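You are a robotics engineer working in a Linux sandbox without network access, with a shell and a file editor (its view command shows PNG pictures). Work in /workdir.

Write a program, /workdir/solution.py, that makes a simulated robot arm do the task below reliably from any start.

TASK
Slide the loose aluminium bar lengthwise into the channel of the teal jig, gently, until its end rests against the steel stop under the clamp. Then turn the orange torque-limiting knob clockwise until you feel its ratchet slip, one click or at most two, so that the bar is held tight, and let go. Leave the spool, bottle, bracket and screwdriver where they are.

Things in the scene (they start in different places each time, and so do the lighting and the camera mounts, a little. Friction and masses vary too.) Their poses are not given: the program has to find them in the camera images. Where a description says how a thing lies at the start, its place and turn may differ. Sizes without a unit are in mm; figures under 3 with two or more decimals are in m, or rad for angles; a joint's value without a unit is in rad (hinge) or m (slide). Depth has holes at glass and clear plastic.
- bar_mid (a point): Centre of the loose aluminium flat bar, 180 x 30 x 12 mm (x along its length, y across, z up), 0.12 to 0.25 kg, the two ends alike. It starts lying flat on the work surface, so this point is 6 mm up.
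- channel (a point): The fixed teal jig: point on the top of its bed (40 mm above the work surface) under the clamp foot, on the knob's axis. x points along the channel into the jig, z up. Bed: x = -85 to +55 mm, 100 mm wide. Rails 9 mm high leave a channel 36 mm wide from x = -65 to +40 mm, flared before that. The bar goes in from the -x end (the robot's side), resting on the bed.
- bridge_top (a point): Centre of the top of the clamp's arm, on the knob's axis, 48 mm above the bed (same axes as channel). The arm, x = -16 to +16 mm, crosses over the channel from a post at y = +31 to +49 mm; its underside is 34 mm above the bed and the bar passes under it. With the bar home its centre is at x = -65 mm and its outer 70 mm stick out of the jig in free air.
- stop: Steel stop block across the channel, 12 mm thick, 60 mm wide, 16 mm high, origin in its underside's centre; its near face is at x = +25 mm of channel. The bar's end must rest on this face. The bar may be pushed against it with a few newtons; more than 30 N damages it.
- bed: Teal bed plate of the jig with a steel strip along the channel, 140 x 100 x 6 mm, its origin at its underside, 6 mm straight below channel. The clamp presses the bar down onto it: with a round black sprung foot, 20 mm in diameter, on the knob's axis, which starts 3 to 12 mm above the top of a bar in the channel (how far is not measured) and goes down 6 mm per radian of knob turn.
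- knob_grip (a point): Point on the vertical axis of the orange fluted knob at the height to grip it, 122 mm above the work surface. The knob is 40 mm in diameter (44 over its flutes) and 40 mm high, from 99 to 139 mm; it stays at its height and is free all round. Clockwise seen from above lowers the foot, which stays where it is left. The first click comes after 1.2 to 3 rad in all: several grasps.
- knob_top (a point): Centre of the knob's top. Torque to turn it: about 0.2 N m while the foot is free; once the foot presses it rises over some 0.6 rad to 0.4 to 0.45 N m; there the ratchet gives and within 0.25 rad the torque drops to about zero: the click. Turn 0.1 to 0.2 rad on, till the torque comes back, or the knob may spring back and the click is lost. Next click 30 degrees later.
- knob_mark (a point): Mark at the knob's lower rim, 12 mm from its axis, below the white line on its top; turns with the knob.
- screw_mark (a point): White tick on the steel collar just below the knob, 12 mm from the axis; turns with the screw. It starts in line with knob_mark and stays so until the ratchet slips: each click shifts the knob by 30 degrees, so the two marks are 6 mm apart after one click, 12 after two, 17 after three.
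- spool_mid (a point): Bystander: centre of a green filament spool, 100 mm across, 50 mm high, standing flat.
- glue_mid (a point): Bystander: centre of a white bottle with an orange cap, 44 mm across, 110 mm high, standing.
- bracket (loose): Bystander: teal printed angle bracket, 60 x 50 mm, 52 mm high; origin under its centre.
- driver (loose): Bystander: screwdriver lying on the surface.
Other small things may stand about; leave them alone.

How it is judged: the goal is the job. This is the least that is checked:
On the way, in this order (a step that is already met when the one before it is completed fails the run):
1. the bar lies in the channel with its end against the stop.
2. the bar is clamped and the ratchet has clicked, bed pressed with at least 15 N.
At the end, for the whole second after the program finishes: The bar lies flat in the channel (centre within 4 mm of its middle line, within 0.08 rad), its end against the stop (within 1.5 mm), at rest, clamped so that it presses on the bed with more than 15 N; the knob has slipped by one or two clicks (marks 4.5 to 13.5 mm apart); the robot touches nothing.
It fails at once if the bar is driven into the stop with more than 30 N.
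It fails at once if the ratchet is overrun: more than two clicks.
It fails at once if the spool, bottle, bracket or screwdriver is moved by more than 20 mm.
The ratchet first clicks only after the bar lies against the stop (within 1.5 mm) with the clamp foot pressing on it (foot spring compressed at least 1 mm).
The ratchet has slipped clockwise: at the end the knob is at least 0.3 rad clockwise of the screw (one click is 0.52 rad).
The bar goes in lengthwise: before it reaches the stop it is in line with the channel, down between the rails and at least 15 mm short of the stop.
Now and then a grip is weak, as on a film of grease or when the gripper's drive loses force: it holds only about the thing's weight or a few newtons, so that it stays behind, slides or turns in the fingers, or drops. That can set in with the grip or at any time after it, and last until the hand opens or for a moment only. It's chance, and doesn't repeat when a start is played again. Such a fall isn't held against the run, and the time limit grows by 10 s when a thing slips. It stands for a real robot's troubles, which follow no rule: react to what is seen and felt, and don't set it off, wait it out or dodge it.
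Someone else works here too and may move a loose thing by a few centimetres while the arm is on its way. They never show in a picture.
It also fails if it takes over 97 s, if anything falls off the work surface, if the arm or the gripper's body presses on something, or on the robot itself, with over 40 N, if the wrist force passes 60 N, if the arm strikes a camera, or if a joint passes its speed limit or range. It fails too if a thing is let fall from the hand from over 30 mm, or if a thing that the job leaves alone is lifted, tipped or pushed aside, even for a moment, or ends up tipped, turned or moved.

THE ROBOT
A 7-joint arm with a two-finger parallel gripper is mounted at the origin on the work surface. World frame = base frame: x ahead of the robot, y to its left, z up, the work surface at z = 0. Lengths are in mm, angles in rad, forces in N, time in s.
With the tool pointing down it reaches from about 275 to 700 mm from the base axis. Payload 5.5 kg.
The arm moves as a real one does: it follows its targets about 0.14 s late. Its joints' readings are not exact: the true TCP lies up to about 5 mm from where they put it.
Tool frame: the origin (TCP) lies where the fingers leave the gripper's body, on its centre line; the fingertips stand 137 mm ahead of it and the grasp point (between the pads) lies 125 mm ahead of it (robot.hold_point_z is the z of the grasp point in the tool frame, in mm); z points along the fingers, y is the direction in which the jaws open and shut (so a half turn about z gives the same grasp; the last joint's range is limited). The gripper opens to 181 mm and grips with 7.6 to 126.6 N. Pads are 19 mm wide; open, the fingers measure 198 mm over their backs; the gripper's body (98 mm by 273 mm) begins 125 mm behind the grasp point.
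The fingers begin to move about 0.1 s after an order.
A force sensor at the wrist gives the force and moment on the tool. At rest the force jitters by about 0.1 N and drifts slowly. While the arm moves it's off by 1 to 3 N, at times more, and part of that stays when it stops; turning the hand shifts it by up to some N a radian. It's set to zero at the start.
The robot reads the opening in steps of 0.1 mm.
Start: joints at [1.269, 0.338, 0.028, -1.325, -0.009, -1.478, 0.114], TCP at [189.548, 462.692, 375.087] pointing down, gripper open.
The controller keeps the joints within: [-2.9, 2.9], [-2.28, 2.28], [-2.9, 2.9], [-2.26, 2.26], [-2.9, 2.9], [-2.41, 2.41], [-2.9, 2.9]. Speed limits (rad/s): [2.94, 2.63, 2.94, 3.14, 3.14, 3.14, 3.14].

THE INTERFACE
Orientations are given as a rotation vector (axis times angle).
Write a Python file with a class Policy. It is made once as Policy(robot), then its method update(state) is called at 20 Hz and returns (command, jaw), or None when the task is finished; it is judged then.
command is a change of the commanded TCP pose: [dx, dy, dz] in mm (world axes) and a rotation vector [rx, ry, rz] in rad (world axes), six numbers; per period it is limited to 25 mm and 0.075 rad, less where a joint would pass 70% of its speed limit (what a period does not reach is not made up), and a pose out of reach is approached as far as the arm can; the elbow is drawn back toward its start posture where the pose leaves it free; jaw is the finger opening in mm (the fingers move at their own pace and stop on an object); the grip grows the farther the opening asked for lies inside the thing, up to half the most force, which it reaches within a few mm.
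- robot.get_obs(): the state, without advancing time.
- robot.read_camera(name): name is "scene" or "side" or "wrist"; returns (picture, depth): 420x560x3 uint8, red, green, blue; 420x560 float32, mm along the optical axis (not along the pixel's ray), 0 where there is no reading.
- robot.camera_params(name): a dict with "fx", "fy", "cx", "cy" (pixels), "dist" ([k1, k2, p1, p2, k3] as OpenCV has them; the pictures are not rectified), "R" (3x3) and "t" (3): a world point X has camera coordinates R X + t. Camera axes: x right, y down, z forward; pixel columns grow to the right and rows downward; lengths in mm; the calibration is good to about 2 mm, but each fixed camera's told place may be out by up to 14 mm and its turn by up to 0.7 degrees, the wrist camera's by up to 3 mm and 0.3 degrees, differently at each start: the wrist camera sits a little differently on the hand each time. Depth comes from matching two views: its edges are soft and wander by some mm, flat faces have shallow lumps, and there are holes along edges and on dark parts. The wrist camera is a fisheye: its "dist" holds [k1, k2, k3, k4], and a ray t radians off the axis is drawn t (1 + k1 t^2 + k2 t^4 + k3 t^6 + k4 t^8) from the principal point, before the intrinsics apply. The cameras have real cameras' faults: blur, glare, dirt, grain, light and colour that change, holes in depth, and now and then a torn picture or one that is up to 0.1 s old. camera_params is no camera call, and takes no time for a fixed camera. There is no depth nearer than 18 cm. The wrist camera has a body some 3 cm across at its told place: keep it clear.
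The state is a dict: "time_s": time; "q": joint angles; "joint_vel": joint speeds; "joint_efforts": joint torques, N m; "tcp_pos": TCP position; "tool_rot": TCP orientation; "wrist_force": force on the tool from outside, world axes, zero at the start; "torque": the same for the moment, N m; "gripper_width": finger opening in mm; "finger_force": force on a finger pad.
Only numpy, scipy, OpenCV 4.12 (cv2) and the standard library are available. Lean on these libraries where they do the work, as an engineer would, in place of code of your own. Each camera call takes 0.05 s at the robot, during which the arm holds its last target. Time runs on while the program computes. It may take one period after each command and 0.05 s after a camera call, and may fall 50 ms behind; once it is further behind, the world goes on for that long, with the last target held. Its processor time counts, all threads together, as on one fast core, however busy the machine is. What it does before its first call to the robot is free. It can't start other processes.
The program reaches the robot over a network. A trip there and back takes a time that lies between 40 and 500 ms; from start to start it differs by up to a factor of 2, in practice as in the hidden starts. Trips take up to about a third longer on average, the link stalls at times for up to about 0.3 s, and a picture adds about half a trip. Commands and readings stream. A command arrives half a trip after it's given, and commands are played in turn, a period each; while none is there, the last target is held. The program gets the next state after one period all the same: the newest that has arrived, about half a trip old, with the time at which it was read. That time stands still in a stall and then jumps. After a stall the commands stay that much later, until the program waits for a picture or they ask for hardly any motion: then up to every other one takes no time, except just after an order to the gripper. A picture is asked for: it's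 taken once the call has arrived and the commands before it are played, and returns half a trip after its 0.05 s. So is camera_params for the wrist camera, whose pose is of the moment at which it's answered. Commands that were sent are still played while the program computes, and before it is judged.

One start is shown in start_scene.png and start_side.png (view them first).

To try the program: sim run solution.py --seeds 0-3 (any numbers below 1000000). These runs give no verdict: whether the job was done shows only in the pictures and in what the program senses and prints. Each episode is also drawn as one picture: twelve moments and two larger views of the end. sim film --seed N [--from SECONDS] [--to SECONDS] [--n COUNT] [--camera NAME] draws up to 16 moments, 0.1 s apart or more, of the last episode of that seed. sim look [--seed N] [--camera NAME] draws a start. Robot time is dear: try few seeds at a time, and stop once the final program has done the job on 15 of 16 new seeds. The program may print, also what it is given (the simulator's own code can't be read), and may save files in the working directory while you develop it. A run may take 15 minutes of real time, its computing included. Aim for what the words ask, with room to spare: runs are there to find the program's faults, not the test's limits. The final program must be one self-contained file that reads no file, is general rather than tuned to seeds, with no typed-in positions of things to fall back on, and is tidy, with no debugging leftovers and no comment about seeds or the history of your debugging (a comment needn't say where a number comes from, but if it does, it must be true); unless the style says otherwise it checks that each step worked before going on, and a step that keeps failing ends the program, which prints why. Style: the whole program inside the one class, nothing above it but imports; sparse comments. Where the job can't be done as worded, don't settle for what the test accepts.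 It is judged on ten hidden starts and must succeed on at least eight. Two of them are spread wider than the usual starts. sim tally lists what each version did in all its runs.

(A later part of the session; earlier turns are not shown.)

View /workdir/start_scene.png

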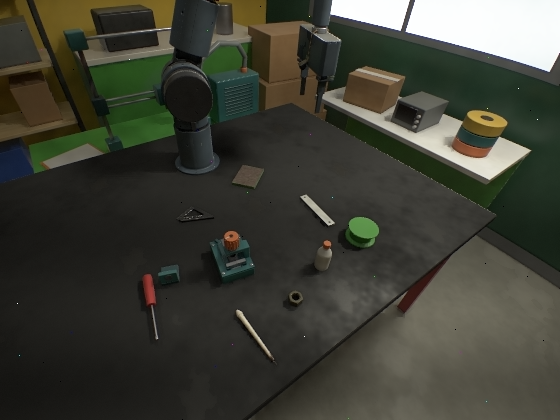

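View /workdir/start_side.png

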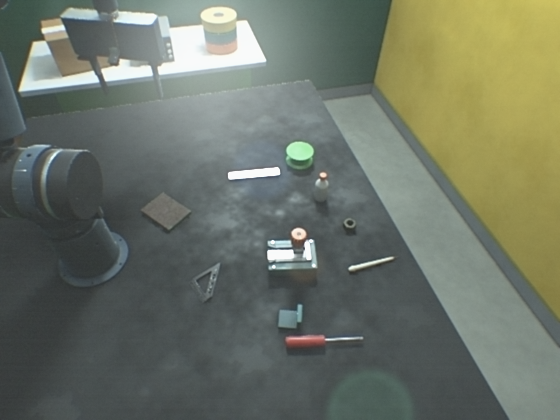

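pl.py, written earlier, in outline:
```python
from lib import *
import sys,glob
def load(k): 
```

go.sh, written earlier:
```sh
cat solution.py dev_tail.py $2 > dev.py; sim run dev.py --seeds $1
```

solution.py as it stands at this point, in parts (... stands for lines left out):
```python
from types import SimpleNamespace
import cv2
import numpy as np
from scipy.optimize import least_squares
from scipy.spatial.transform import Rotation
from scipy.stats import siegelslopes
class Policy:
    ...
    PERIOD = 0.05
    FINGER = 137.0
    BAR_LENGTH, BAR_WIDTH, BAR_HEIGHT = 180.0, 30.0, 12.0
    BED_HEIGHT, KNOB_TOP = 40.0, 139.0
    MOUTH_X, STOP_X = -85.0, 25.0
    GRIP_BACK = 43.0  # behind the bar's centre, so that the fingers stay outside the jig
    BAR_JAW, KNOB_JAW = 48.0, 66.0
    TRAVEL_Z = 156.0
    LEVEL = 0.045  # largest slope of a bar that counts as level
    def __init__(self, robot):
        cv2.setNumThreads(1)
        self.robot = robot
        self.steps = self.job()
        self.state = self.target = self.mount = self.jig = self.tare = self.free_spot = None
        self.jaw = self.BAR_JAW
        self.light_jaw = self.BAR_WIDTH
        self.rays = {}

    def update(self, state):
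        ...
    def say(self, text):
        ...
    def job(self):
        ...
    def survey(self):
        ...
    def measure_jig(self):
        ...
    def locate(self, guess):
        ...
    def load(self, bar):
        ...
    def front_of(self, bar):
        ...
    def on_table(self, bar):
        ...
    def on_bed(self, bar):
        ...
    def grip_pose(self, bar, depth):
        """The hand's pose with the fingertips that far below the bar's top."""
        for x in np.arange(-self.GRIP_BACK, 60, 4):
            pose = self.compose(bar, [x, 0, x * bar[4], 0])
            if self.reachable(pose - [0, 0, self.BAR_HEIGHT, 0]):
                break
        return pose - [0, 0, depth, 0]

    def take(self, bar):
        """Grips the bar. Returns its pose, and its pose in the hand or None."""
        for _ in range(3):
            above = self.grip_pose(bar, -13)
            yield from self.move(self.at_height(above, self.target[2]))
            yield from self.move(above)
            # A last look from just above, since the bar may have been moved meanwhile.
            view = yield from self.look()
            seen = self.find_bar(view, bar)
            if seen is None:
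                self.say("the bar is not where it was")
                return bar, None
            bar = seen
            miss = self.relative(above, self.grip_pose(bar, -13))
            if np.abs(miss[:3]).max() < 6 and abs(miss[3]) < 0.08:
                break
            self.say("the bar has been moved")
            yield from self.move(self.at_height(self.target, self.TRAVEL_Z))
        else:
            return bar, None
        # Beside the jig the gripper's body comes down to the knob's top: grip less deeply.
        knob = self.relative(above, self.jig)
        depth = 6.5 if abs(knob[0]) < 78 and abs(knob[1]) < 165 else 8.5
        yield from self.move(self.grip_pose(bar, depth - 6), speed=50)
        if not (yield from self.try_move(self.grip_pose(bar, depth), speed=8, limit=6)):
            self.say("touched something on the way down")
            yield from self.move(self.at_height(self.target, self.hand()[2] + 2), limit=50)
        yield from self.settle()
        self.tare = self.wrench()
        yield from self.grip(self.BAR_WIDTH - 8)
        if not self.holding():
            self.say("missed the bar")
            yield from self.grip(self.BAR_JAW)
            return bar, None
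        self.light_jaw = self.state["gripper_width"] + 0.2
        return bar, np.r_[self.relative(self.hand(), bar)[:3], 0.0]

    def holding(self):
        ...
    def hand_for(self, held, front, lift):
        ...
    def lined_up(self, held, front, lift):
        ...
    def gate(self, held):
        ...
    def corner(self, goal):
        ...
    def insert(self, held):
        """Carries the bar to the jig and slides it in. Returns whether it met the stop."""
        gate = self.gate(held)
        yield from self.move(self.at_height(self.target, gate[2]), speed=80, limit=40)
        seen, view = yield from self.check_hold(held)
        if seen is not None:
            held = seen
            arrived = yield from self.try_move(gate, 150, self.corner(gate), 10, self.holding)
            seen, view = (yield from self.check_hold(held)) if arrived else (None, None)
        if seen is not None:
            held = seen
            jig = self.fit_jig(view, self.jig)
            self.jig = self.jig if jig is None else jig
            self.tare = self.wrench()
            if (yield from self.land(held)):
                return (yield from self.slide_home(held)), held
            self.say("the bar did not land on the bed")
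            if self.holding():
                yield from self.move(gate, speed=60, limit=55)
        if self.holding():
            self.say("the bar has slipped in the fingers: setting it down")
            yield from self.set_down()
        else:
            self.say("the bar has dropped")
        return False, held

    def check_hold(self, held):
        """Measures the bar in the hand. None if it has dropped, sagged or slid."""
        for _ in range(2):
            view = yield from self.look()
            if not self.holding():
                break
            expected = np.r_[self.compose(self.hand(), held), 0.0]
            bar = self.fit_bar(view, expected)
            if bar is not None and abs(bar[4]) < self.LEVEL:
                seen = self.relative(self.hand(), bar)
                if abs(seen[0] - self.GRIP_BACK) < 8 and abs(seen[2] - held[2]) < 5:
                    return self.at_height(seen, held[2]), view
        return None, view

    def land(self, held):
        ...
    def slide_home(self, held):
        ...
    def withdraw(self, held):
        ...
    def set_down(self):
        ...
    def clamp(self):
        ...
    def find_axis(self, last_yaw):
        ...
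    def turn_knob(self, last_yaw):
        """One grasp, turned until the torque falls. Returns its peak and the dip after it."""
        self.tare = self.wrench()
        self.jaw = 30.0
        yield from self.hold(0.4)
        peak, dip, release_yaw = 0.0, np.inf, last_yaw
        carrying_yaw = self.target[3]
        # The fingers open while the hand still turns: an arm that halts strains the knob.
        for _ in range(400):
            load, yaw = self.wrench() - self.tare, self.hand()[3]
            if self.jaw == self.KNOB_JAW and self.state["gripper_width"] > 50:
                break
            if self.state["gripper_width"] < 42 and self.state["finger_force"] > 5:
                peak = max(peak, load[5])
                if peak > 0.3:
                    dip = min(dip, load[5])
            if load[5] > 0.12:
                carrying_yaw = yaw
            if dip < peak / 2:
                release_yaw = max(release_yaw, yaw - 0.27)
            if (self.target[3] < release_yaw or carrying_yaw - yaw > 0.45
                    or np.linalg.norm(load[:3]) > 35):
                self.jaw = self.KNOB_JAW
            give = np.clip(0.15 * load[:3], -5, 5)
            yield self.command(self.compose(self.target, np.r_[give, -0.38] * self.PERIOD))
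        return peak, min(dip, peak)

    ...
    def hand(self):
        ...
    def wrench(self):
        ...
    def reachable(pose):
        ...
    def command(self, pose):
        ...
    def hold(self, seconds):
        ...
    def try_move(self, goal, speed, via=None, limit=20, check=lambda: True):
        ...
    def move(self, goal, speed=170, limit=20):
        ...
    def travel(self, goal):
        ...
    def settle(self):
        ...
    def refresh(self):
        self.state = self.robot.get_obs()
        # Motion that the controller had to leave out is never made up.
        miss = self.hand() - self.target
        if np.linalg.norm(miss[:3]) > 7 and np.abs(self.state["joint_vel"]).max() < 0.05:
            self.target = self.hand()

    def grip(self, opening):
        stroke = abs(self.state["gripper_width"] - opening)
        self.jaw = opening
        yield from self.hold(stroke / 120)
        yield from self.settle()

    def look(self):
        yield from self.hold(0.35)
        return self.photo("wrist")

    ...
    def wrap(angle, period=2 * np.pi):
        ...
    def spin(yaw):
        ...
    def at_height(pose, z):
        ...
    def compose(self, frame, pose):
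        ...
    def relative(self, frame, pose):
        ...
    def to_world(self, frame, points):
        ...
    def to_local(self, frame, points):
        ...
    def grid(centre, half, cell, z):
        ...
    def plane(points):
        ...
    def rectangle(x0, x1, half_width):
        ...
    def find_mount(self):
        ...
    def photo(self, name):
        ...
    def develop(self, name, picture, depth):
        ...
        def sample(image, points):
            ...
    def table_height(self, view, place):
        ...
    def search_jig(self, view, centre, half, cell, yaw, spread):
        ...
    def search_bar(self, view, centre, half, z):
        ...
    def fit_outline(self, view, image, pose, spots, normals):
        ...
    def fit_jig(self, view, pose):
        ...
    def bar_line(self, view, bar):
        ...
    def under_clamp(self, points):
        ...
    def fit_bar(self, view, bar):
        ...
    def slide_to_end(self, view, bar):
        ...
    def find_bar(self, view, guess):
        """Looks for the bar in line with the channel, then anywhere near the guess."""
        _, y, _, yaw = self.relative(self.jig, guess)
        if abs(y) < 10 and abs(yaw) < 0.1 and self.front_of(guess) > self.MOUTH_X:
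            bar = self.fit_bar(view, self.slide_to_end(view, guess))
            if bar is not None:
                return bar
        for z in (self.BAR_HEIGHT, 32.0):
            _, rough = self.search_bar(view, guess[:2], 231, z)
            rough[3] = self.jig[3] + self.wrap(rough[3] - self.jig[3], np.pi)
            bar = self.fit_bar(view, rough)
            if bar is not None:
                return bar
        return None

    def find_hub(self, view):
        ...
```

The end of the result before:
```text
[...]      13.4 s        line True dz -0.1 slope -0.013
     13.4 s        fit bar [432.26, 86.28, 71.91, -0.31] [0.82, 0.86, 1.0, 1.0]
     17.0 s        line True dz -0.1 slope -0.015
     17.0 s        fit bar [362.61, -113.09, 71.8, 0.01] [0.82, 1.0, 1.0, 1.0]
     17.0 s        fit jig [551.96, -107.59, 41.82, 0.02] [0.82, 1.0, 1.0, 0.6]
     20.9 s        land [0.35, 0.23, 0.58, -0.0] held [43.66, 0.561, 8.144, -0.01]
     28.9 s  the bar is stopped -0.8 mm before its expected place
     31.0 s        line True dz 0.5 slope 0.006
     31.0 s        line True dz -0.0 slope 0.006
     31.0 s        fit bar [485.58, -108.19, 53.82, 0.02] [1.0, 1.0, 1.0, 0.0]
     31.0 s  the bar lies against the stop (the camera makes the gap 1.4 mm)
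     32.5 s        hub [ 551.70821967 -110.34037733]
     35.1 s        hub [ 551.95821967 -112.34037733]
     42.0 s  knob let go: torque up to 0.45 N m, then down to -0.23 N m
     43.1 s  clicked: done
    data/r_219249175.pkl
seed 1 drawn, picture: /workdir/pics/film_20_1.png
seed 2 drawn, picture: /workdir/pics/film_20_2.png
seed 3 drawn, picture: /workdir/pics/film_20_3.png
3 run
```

```bash
cd /workdir; python3 pl.py data/r_219267005.pkl 9 42; python3 pl.py data/r_219249175.pkl 35 43.5 m2.png
```

View /workdir/m.png

View /workdir/m2.png

```bash
cd /workdir; sim film --seed 1 --from 9.5 --to 13.5 --n 6 --camera side
```

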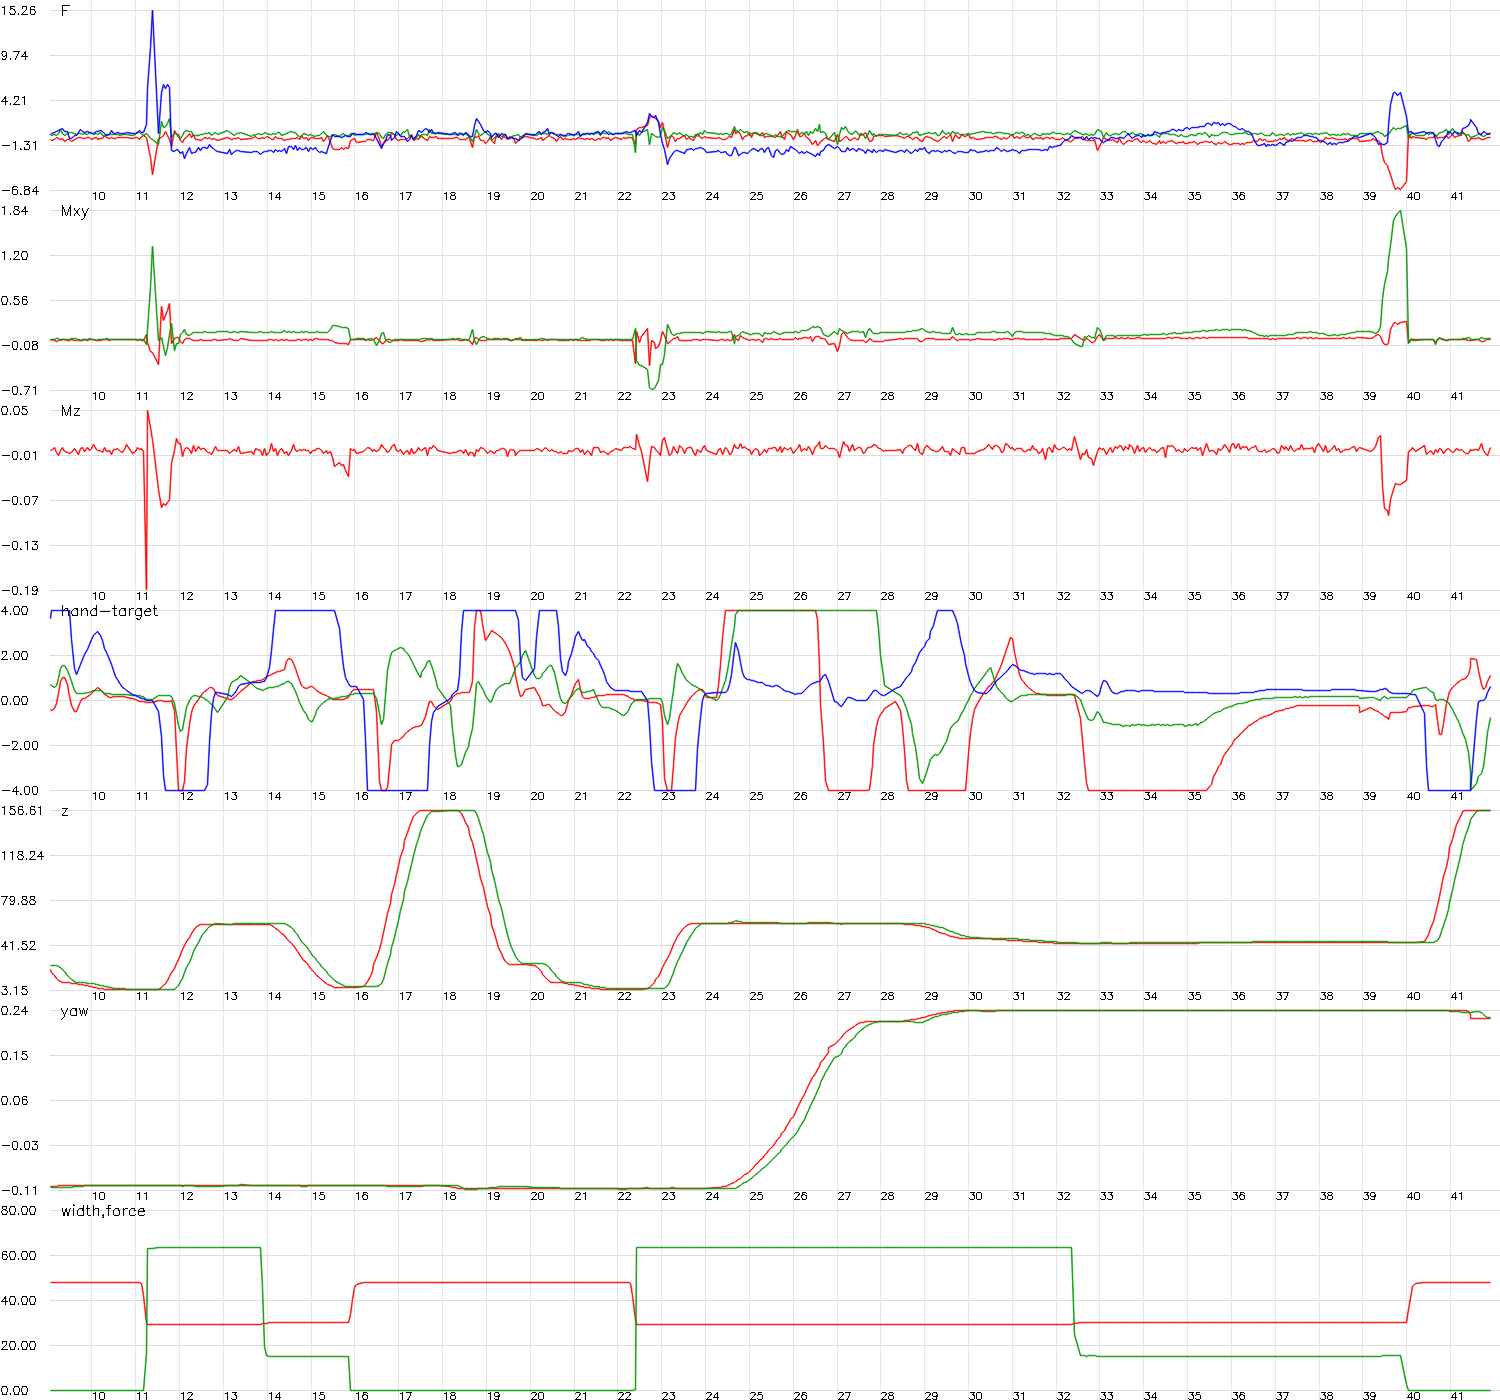

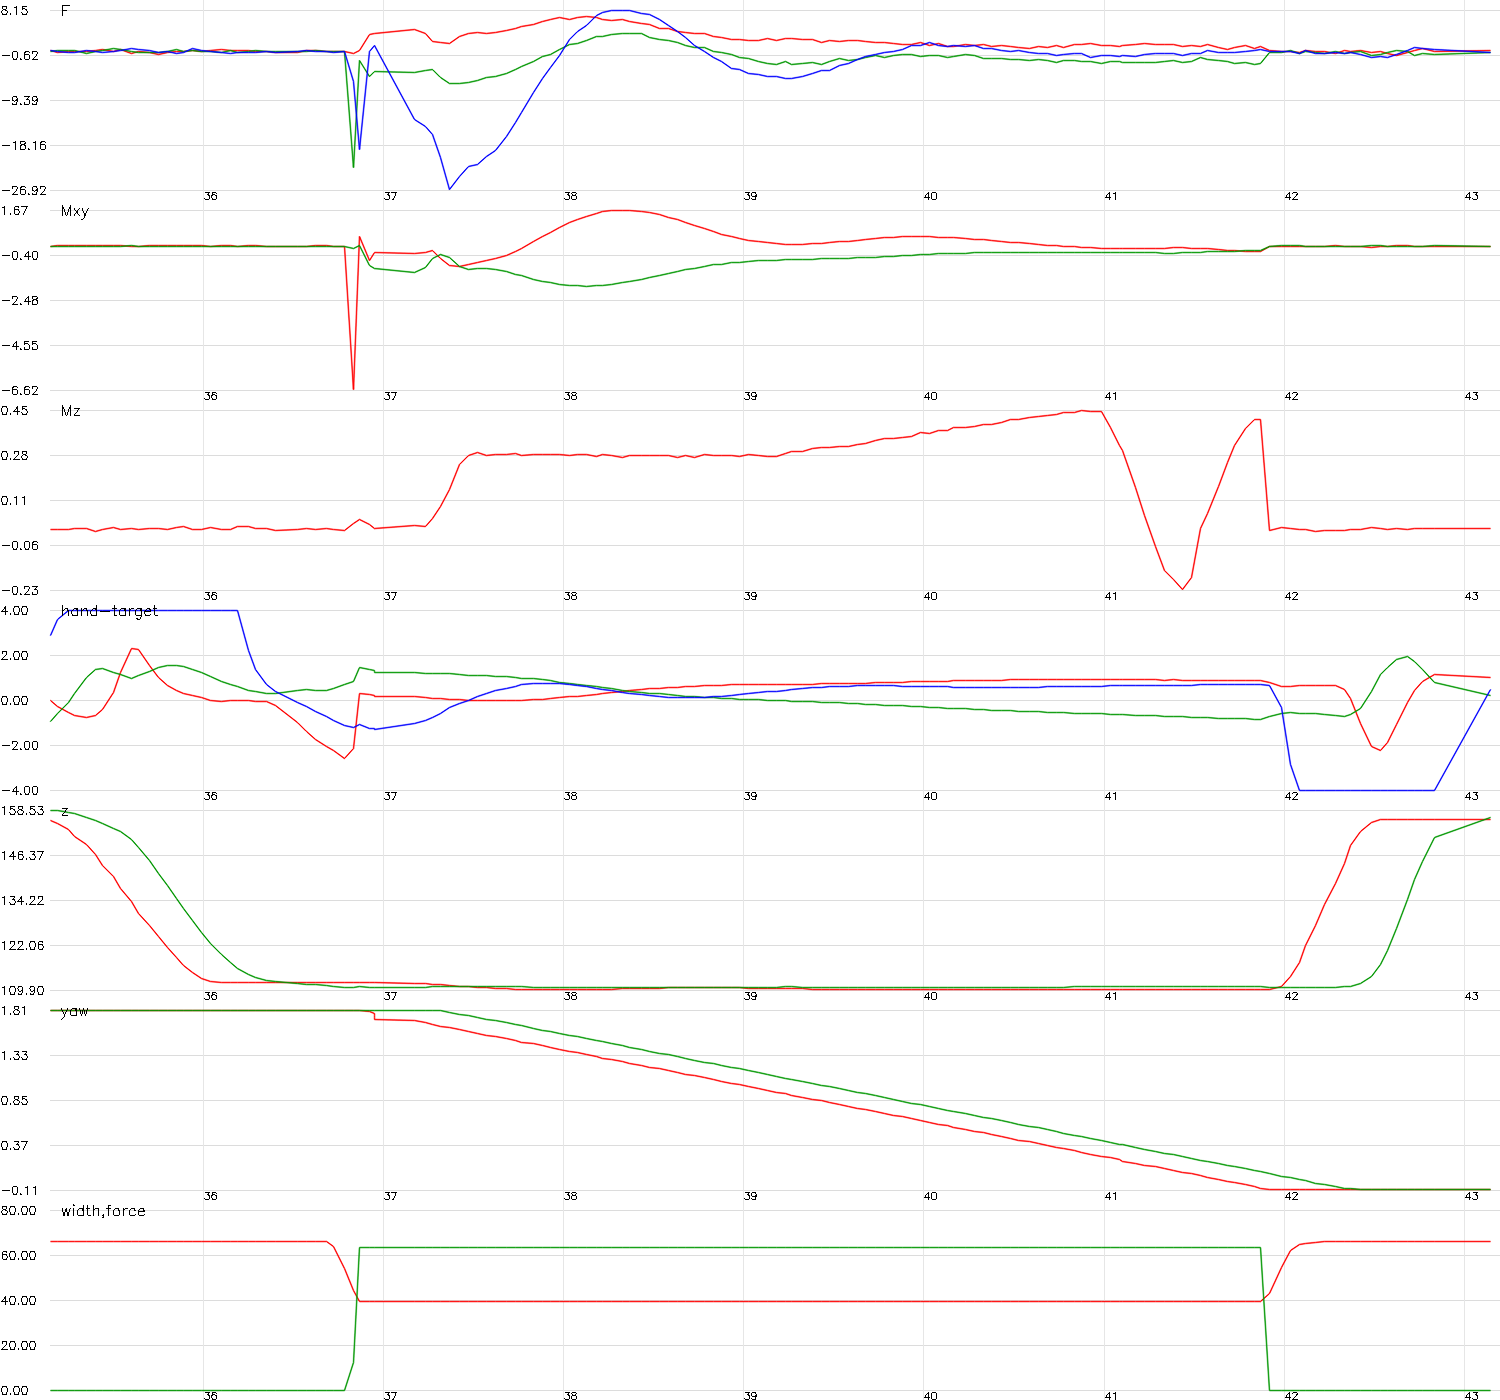

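```text
picture: /workdir/pics/part_0_1.png
```

```bash
cd /workdir; python3 - <<'E'
from pl import *
log,sh,said=load('data/r_219249175.pkl')
for l in log[::3]:
    if 32.5<l[0]['time_s']<39: print('%.2f'%l[0]['time_s'],l[0]['q'],l[0]['joint_vel'],(l[3]-l[1]))
E
```

```text
32.64 [-0.118  0.519  0.033 -1.286 -0.017 -1.338 -0.107] [-0.005 -0.     0.005 -0.001 -0.005  0.001 -0.   ] [-0.142  0.324 -0.208 -0.043]
32.77 [-0.12   0.519  0.036 -1.287 -0.019 -1.338 -0.114] [-0.025  0.     0.04  -0.    -0.023  0.    -0.197] [ 0.103  0.068 -0.291 -0.118]
32.93 [-0.126  0.517  0.047 -1.287 -0.024 -1.338 -0.163] [-0.061 -0.027  0.1   -0.    -0.048  0.001 -0.43 ] [ 1.704  0.042  0.244 -0.184]
33.08 [-0.137  0.512  0.064 -1.287 -0.032 -1.338 -0.24 ] [-0.085 -0.038  0.136 -0.023 -0.067 -0.    -0.649] [ 4.163 -0.226  2.205 -0.247]
33.23 [-0.152  0.506  0.088 -1.295 -0.044 -1.338 -0.36 ] [-0.106 -0.043  0.167 -0.058 -0.08  -0.001 -0.85 ] [ 3.823 -0.219  2.304 -0.285]
33.39 [-0.17   0.499  0.116 -1.304 -0.057 -1.338 -0.508] [-0.119 -0.046  0.186 -0.061 -0.086  0.    -1.003] [ 3.401 -0.185  2.274 -0.307]
33.53 [-0.188  0.492  0.144 -1.313 -0.069 -1.338 -0.657] [-0.126 -0.046  0.194 -0.063 -0.087 -0.001 -1.098] [ 3.063 -0.173  2.3   -0.333]
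33.69 [-0.208  0.485  0.174 -1.323 -0.083 -1.338 -0.837] [-0.126 -0.044  0.193 -0.063 -0.083  0.001 -1.156] [ 2.73  -0.165  2.32  -0.328]
33.84 [-0.226  0.479  0.202 -1.332 -0.095 -1.338 -1.013] [-0.12  -0.039  0.18  -0.061 -0.077  0.001 -1.165] [ 2.473 -0.152  2.341 -0.319]
33.99 [-0.243  0.473  0.228 -1.341 -0.106 -1.338 -1.186] [-0.109 -0.034  0.162 -0.052 -0.067  0.    -1.128] [ 2.271 -0.146  2.358 -0.297]
34.13 [-0.258  0.469  0.249 -1.347 -0.114 -1.338 -1.341] [-0.092 -0.028  0.137 -0.043 -0.055 -0.001 -1.051] [ 2.135 -0.133  2.377 -0.272]
34.28 [-0.27   0.465  0.268 -1.353 -0.122 -1.338 -1.491] [-0.071 -0.021  0.103 -0.032 -0.041  0.    -0.924] [ 2.035 -0.118  2.39  -0.224]
34.44 [-0.279  0.463  0.281 -1.358 -0.127 -1.338 -1.624] [-0.042 -0.012  0.061 -0.02  -0.023  0.001 -0.743] [ 1.984 -0.091  2.408 -0.156]
34.59 [-0.283  0.462  0.286 -1.359 -0.129 -1.338 -1.72 ] [-0.009 -0.002  0.014 -0.005 -0.005  0.001 -0.521] [ 1.974 -0.051  2.42  -0.083]
34.73 [-0.283  0.461  0.287 -1.36  -0.129 -1.338 -1.776] [-0.001  0.001 -0.    -0.    -0.001 -0.    -0.273] [ 1.979 -0.041  2.424 -0.026]
34.88 [-0.28   0.461  0.282 -1.36  -0.129 -1.335 -1.8  ] [ 0.055 -0.001 -0.094 -0.001 -0.     0.013 -0.08 ] [ 2.684 -0.861  2.526 -0.003]
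35.19 [-0.261  0.462  0.253 -1.36  -0.118 -1.333 -1.812] [ 0.037  0.011 -0.042  0.     0.022  0.003 -0.014] [-0.298 -0.607  3.588 -0.   ]
35.35 [-0.257  0.465  0.25  -1.36  -0.115 -1.332 -1.814] [ 0.028  0.027 -0.04  -0.001  0.024  0.023 -0.019] [-0.767  1.011  7.477  0.001]
35.50 [-0.251  0.47   0.239 -1.36  -0.111 -1.324 -1.818] [ 0.049  0.044 -0.09   0.     0.026  0.085 -0.026] [ 0.344  1.214 13.21   0.   ]
35.64 [-0.244  0.477  0.226 -1.363 -0.107 -1.308 -1.822] [ 0.045  0.056 -0.082 -0.081  0.025  0.122 -0.026] [ 2.225  1.079 17.789 -0.001]
35.80 [-0.237  0.487  0.214 -1.379 -0.104 -1.286 -1.826] [ 0.044  0.066 -0.082 -0.095  0.024  0.156 -0.027] [ 0.639  1.543 16.678 -0.   ]
35.94 [-0.231  0.497  0.202 -1.391 -0.101 -1.263 -1.83 ] [ 0.041  0.068 -0.081 -0.084  0.023  0.153 -0.027] [ 0.191  1.351 14.105 -0.   ]
36.10 [-0.225  0.506  0.19  -1.403 -0.097 -1.242 -1.834] [ 0.037  0.054 -0.066 -0.056  0.021  0.113 -0.023] [-0.076  0.841  7.735 -0.   ]
36.25 [-0.22   0.513  0.181 -1.408 -0.094 -1.229 -1.837] [ 0.035  0.033 -0.059 -0.021  0.023  0.057 -0.022] [-0.035  0.44   2.221 -0.   ]
36.40 [-0.215  0.516  0.173 -1.409 -0.09  -1.225 -1.84 ] [ 0.032  0.01  -0.049  0.001  0.023  0.007 -0.019] [-0.257  0.288  0.366 -0.   ]
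36.62 [-0.208  0.518  0.163 -1.409 -0.086 -1.224 -1.844] [ 0.022  0.008 -0.035 -0.     0.014  0.    -0.01 ] [-1.763  0.435 -0.514  0.   ]
36.78 [-0.205  0.519  0.159 -1.409 -0.083 -1.224 -1.846] [ 0.023  0.01  -0.033 -0.001  0.017 -0.001 -0.014] [-2.583  0.691 -1.15   0.001]
36.92 [-0.201  0.521  0.154 -1.407 -0.08  -1.219 -1.848] [ 0.029  0.012 -0.041  0.01   0.02   0.001 -0.019] [ 0.225  1.363 -1.251  0.02 ]
36.95 [-0.2    0.521  0.153 -1.406 -0.079 -1.219 -1.849] [ 0.029  0.012 -0.042  0.02   0.022 -0.004 -0.016] [ 0.177  1.269 -1.285  0.077]
37.23 [-0.196  0.524  0.145 -1.403 -0.076 -1.221 -1.851] [ 0.006  0.002 -0.009  0.004  0.004 -0.001  0.   ] [ 0.118  1.175 -0.932  0.134]
37.37 [-0.191  0.525  0.139 -1.4   -0.072 -1.221 -1.831] [ 0.059  0.024 -0.094  0.036  0.051 -0.006  0.262] [ 0.017  1.159 -0.33   0.167]
37.52 [-0.181  0.529  0.122 -1.394 -0.064 -1.222 -1.783] [ 0.072  0.027 -0.105  0.037  0.05  -0.004  0.329] [-0.019  1.097  0.149  0.17 ]
37.68 [-0.17   0.533  0.106 -1.389 -0.056 -1.223 -1.73 ] [ 0.065  0.025 -0.1    0.033  0.049 -0.003  0.339] [-0.02   1.037  0.531  0.167]
37.83 [-0.16   0.537  0.092 -1.384 -0.049 -1.223 -1.679] [ 0.062  0.025 -0.096  0.031  0.048 -0.001  0.341] [0.017 0.934 0.712 0.167]
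37.98 [-0.152  0.541  0.079 -1.379 -0.042 -1.223 -1.63 ] [ 0.059  0.023 -0.089  0.029  0.046 -0.001  0.344] [0.098 0.797 0.72  0.171]
38.12 [-0.143  0.544  0.065 -1.375 -0.035 -1.223 -1.578] [ 0.055  0.022 -0.085  0.028  0.045 -0.003  0.347] [0.21  0.646 0.595 0.171]
38.27 [-0.136  0.547  0.054 -1.371 -0.029 -1.223 -1.529] [ 0.052  0.021 -0.08   0.026  0.042 -0.002  0.347] [0.331 0.492 0.405 0.174]
38.43 [-0.127  0.551  0.041 -1.367 -0.022 -1.224 -1.471] [ 0.048  0.02  -0.075  0.024  0.04  -0.002  0.349] [0.461 0.35  0.237 0.167]
38.58 [-0.12   0.553  0.03  -1.363 -0.016 -1.224 -1.418] [ 0.045  0.019 -0.071  0.024  0.038 -0.002  0.352] [0.556 0.231 0.13  0.167]
38.73 [-0.114  0.556  0.02  -1.36  -0.011 -1.224 -1.368] [ 0.043  0.017 -0.068  0.023  0.037 -0.003  0.353] [0.612 0.144 0.109 0.17 ]
38.88 [-0.108  0.559  0.01  -1.357 -0.006 -1.225 -1.315] [ 0.04   0.018 -0.063  0.021  0.035 -0.002  0.353] [0.66  0.072 0.172 0.17 ]
```

```bash
cd /workdir; python3 - <<'E'
s=open('/workdir/solution.py').read()
def rep(a,b,n=1):
    global s
    assert s.count(a)==n,(a,s.count(a))
    s=s.replace(a,b)
rep("""        self.tare = self.wrench()
        yield from self.grip(self.BAR_WIDTH - 8)
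""","""        self.tare = self.wrench()
        # Slowly, or the first finger to touch kicks the bar askew.
        for self.jaw in np.linspace(self.BAR_WIDTH + 10, self.BAR_WIDTH - 1, 11):
            yield self.command(self.target)
        yield from self.grip(self.BAR_WIDTH - 8, wait=0.0)
""")
rep("""    def grip(self, opening):
        stroke = abs(self.state["gripper_width"] - opening)
        self.jaw = opening
        yield from self.hold(stroke / 120)
""","""    def grip(self, opening):
        stroke = abs(self.jaw - opening)
        self.jaw = opening
        yield from self.hold(stroke / 120)
""")
rep(", wait=0.0)",")")
rep("""        self.jaw = 30.0
        yield from self.hold(0.4)
""","""        for self.jaw in np.linspace(49, 35, 14):
            yield self.comply(0.0)
""")
rep("""            give = np.clip(0.15 * load[:3], -5, 5)
            yield self.command(self.compose(self.target, np.r_[give, -0.38] * self.PERIOD))
        return peak, min(dip, peak)
""","""            yield self.comply(-0.38)
        return peak, min(dip, peak)

    def comply(self, turn_rate):
        give = np.clip(0.13 * (self.wrench() - self.tare)[:3], -4, 4)
        return self.command(self.compose(self.target, np.r_[give, turn_rate] * self.PERIOD))
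""")
rep("        self.rays = {}\n","        self.squint = 0.0  # how far left of the jaws' middle the camera shows a gripped bar\n        self.rays = {}\n")
rep("pose = self.compose(bar, [x, 0, x * bar[4], 0])","pose = self.compose(bar, [x, -self.squint, x * bar[4], 0])")
rep("""                    return self.at_height(seen, held[2]), view""","""                    self.squint = seen[1] - seen[0] * seen[3]
                    return self.at_height(seen, held[2]), view""")
rep("self.search_bar(view, guess[:2], 231, z)","self.search_bar(view, guess[:2], 270, z)")
open('/workdir/solution.py','w').write(s)
E
sh go.sh 4-9 > o.txt; grep -v "line True.*slope -0.0[01]\|line True.*slope 0.0[01]" o.txt
```

```text
seed 4: ran (48.23 s, 1.7 s of it while the program computed)
  peaks (forces smoothed over 0.04 s; joint_speed as a share of its limit): {'wrist_N': 16.82, 'joint_speed': 0.37}
  printed:
      4.9 s        fit jig [597.9, -26.36, 42.53, -0.25] [1.0, 1.0, 1.0, 1.0]
      4.9 s  jig at (598, -26, 43), turned -0.25
      7.1 s        fit bar [550.62, 262.6, 13.22, 0.0] [1.0, 1.0, 1.0, 1.0]
      9.2 s        fit bar [550.64, 262.05, 12.7, -0.0] [1.0, 1.0, 1.0, 1.0]
     13.9 s        fit bar [551.27, 262.74, 70.38, -0.0] [0.86, 0.96, 1.0, 1.0]
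     17.8 s        fit bar [414.49, 20.09, 70.84, -0.26] [0.82, 0.93, 1.0, 1.0]
     17.8 s        fit jig [596.97, -26.83, 39.79, -0.26] [0.82, 1.0, 0.8, 0.6]
     21.9 s        land [0.32, 0.39, 0.18, -0.0] held [43.751, 0.543, 8.542, -0.002]
     30.1 s  the bar is stopped -1.1 mm before its expected place
     32.3 s        fit bar [532.8, -10.13, 51.79, -0.26] [1.0, 1.0, 1.0, 0.0]
     32.3 s  the bar lies against the stop (the camera makes the gap 1.3 mm)
     33.7 s        hub [597.72185125 -26.82864086]
     37.1 s        hub [597.22185125 -29.07864086]
     45.9 s  knob let go: torque up to 0.44 N m, then down to -0.22 N m
     46.9 s  clicked: done
    data/r_219382793.pkl
seed 5: ran (47.45 s, 1.32 s of it while the program computed)
  peaks (forces smoothed over 0.04 s; joint_speed as a share of its limit): {'wrist_N': 9.88, 'joint_speed': 0.37}
  printed:
      5.4 s        fit jig [631.52, -160.37, 42.09, -0.14] [1.0, 1.0, 1.0, 1.0]
      5.4 s  jig at (632, -160, 42), turned -0.14
      7.4 s        fit bar [521.29, 37.53, 12.39, -0.56] [1.0, 1.0, 1.0, 1.0]
      9.4 s        fit bar [521.83, 37.92, 11.95, -0.57] [1.0, 1.0, 1.0, 1.0]
     14.2 s        fit bar [524.18, 37.01, 71.23, -0.57] [1.0, 1.0, 1.0, 1.0]
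     17.3 s        fit bar [445.65, -132.75, 71.55, -0.14] [0.86, 0.79, 1.0, 1.0]
     17.3 s        fit jig [629.88, -160.44, 39.96, -0.15] [0.82, 1.0, 0.9, 0.5]
     21.8 s        land [0.18, 0.07, -1.33, 0.0] held [45.23, 0.362, 8.553, 0.003]
     30.4 s  the bar is stopped -1.5 mm before its expected place
     32.7 s        fit bar [565.94, -151.78, 51.96, -0.15] [1.0, 1.0, 1.0, 0.0]
     32.7 s  the bar lies against the stop (the camera makes the gap -0.5 mm)
     34.2 s        hub [ 630.38407675 -160.69155577]
     37.1 s        hub [ 628.38407675 -158.19155577]
     45.1 s  knob let go: torque up to 0.44 N m, then down to -0.24 N m
     46.1 s  clicked: done
    data/r_219382308.pkl
seed 6: ran (46.24 s, 1.73 s of it while the program computed)
  peaks (forces smoothed over 0.04 s; joint_speed as a share of its limit): {'wrist_N': 14.49, 'joint_speed': 0.37}
  printed:
      5.4 s        fit jig [616.71, -144.26, 45.94, -0.1] [1.0, 1.0, 0.9, 1.0]
      5.4 s  jig at (617, -144, 46), turned -0.10
      7.6 s        fit bar [501.32, 157.17, 16.77, 0.15] [0.96, 1.0, 1.0, 1.0]
      9.7 s        fit bar [502.02, 157.49, 16.48, 0.15] [1.0, 1.0, 1.0, 1.0]
     14.5 s        fit bar [502.37, 156.83, 73.74, 0.15] [0.82, 0.93, 1.0, 1.0]
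     18.5 s        fit bar [428.03, -124.9, 73.3, -0.1] [0.86, 0.93, 1.0, 1.0]
     18.5 s        fit jig [616.15, -143.53, 43.59, -0.08] [0.82, 0.86, 0.6, 0.5]
     22.5 s        land [0.33, 0.26, 0.49, -0.0] held [42.45, -0.492, 8.211, -0.004]
     29.8 s  the bar is stopped 0.5 mm before its expected place
     31.9 s        fit bar [550.31, -136.84, 55.59, -0.08] [1.0, 1.0, 1.0, 0.0]
     31.9 s  the bar lies against the stop (the camera makes the gap 1.2 mm)
     33.4 s        hub [ 616.39973922 -144.52522141]
     36.1 s        hub [ 617.39973922 -146.27522141]
     43.8 s  knob let go: torque up to 0.47 N m, then down to -0.21 N m
     44.9 s  clicked: done
    data/r_219383724.pkl
seed 7: ran (48.47 s, 1.67 s of it while the program computed)
  peaks (forces smoothed over 0.04 s; joint_speed as a share of its limit): {'wrist_N': 18.84, 'joint_speed': 0.37}
  printed:
      4.7 s        fit jig [559.73, -28.93, 42.6, -0.17] [1.0, 1.0, 1.0, 1.0]
      4.7 s  jig at (560, -29, 43), turned -0.17
      6.5 s        fit bar [489.29, 136.9, 14.08, -0.05] [1.0, 1.0, 1.0, 1.0]
      8.6 s        fit bar [490.09, 137.62, 14.19, -0.05] [1.0, 1.0, 1.0, 1.0]
     13.5 s        fit bar [491.19, 137.96, 71.04, -0.06] [0.89, 1.0, 1.0, 1.0]
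     16.4 s        fit bar [373.6, 4.67, 70.89, -0.18] [0.79, 1.0, 1.0, 1.0]
     16.4 s        fit jig [559.4, -28.57, 41.07, -0.17] [0.82, 1.0, 0.8, 0.8]
     20.5 s        land [0.47, 0.44, 0.21, -0.0] held [43.87, 1.191, 8.499, -0.009]
     28.7 s  the bar is stopped -0.9 mm before its expected place
     30.9 s        fit bar [493.87, -16.62, 53.07, -0.17] [1.0, 1.0, 1.0, 0.0]
     30.9 s  the bar lies against the stop (the camera makes the gap 1.6 mm)
     32.4 s        hub [558.89793331 -29.31582737]
     35.4 s        hub [558.64793331 -32.06582737]
     45.9 s  knob let go: torque up to 0.44 N m, then down to -0.24 N m
     47.1 s  clicked: done
    data/r_219382590.pkl
seed 8: ran (49.53 s, 0.9 s of it while the program computed)
  peaks (forces smoothed over 0.04 s; joint_speed as a share of its limit): {'wrist_N': 24.54, 'joint_speed': 0.37}; upsets: ['bar was moved 16 mm at 5.9 s']
  printed:
      4.9 s        fit jig [519.03, -95.13, 43.4, 0.13] [1.0, 1.0, 1.0, 1.0]
      4.9 s  jig at (519, -95, 43), turned 0.13
      6.9 s        fit bar [477.42, 84.78, 13.67, -0.27] [1.0, 0.93, 1.0, 1.0]
      9.1 s        fit bar [478.25, 84.94, 13.75, -0.27] [1.0, 0.96, 1.0, 1.0]
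     14.1 s        fit bar [479.49, 85.63, 71.66, -0.28] [0.86, 0.93, 1.0, 1.0]
     18.5 s        fit bar [329.81, -119.71, 71.78, 0.13] [0.86, 0.96, 1.0, 1.0]
     18.5 s        fit jig [517.57, -93.21, 40.93, 0.13] [0.82, 1.0, 0.6, 0.7]
     22.9 s        land [0.23, 0.21, -0.23, -0.0] held [42.925, 0.977, 8.763, -0.003]
     29.9 s  the bar is stopped 1.0 mm before its expected place
     32.1 s        fit bar [450.34, -102.1, 52.93, 0.13] [1.0, 1.0, 1.0, 0.0]
     32.1 s  the bar lies against the stop (the camera makes the gap 2.8 mm)
     33.7 s        hub [516.82087953 -94.70903415]
     36.3 s        hub [517.57087953 -97.95903415]
     47.0 s  knob let go: torque up to 0.44 N m, then down to -0.23 N m
     48.2 s  clicked: done
    data/r_219427728.pkl
seed 9: ran (45.73 s, 0.97 s of it while the program computed)
  peaks (forces smoothed over 0.04 s; joint_speed as a share of its limit): {'wrist_N': 9.99, 'joint_speed': 0.37}; upsets: ['bar was moved 22 mm at 5.6 s']
  printed:
      4.3 s        fit jig [559.61, -51.7, 42.83, 0.13] [1.0, 1.0, 1.0, 1.0]
      4.3 s  jig at (560, -52, 43), turned 0.13
      6.5 s        fit bar [475.3, 214.04, 14.38, 0.49] [1.0, 1.0, 1.0, 1.0]
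      8.6 s        fit bar [475.49, 213.68, 14.55, 0.48] [1.0, 1.0, 1.0, 1.0]
     13.4 s        fit bar [475.57, 213.31, 70.88, 0.48] [0.79, 0.82, 1.0, 1.0]
     18.0 s        fit bar [371.9, -74.52, 70.25, 0.12] [0.82, 0.82, 1.0, 1.0]
     18.0 s        fit jig [558.65, -50.36, 41.85, 0.13] [0.82, 1.0, 0.8, 0.6]
     22.0 s        land [0.22, 0.21, 0.33, -0.0] held [43.101, -0.013, 8.158, -0.004]
     29.8 s  the bar is stopped -0.3 mm before its expected place
     32.0 s        fit bar [494.35, -58.28, 53.85, 0.13] [1.0, 1.0, 1.0, 0.0]
     32.0 s  the bar lies against the stop (the camera makes the gap -0.2 mm)
     33.5 s        hub [559.39626015 -51.85688145]
     36.1 s        hub [559.64626015 -51.60688145]
     43.3 s  knob let go: torque up to 0.46 N m, then down to -0.21 N m
     44.4 s  clicked: done
    data/r_219425214.pkl
seed 4 drawn, picture: /workdir/pics/film_26_4.png
seed 5 drawn, picture: /workdir/pics/film_26_5.png
seed 6 drawn, picture: /workdir/pics/film_26_6.png
seed 7 drawn, picture: /workdir/pics/film_26_7.png
seed 8 drawn, picture: /workdir/pics/film_26_8.png
seed 9 drawn, picture: /workdir/pics/film_26_9.png
6 run
```

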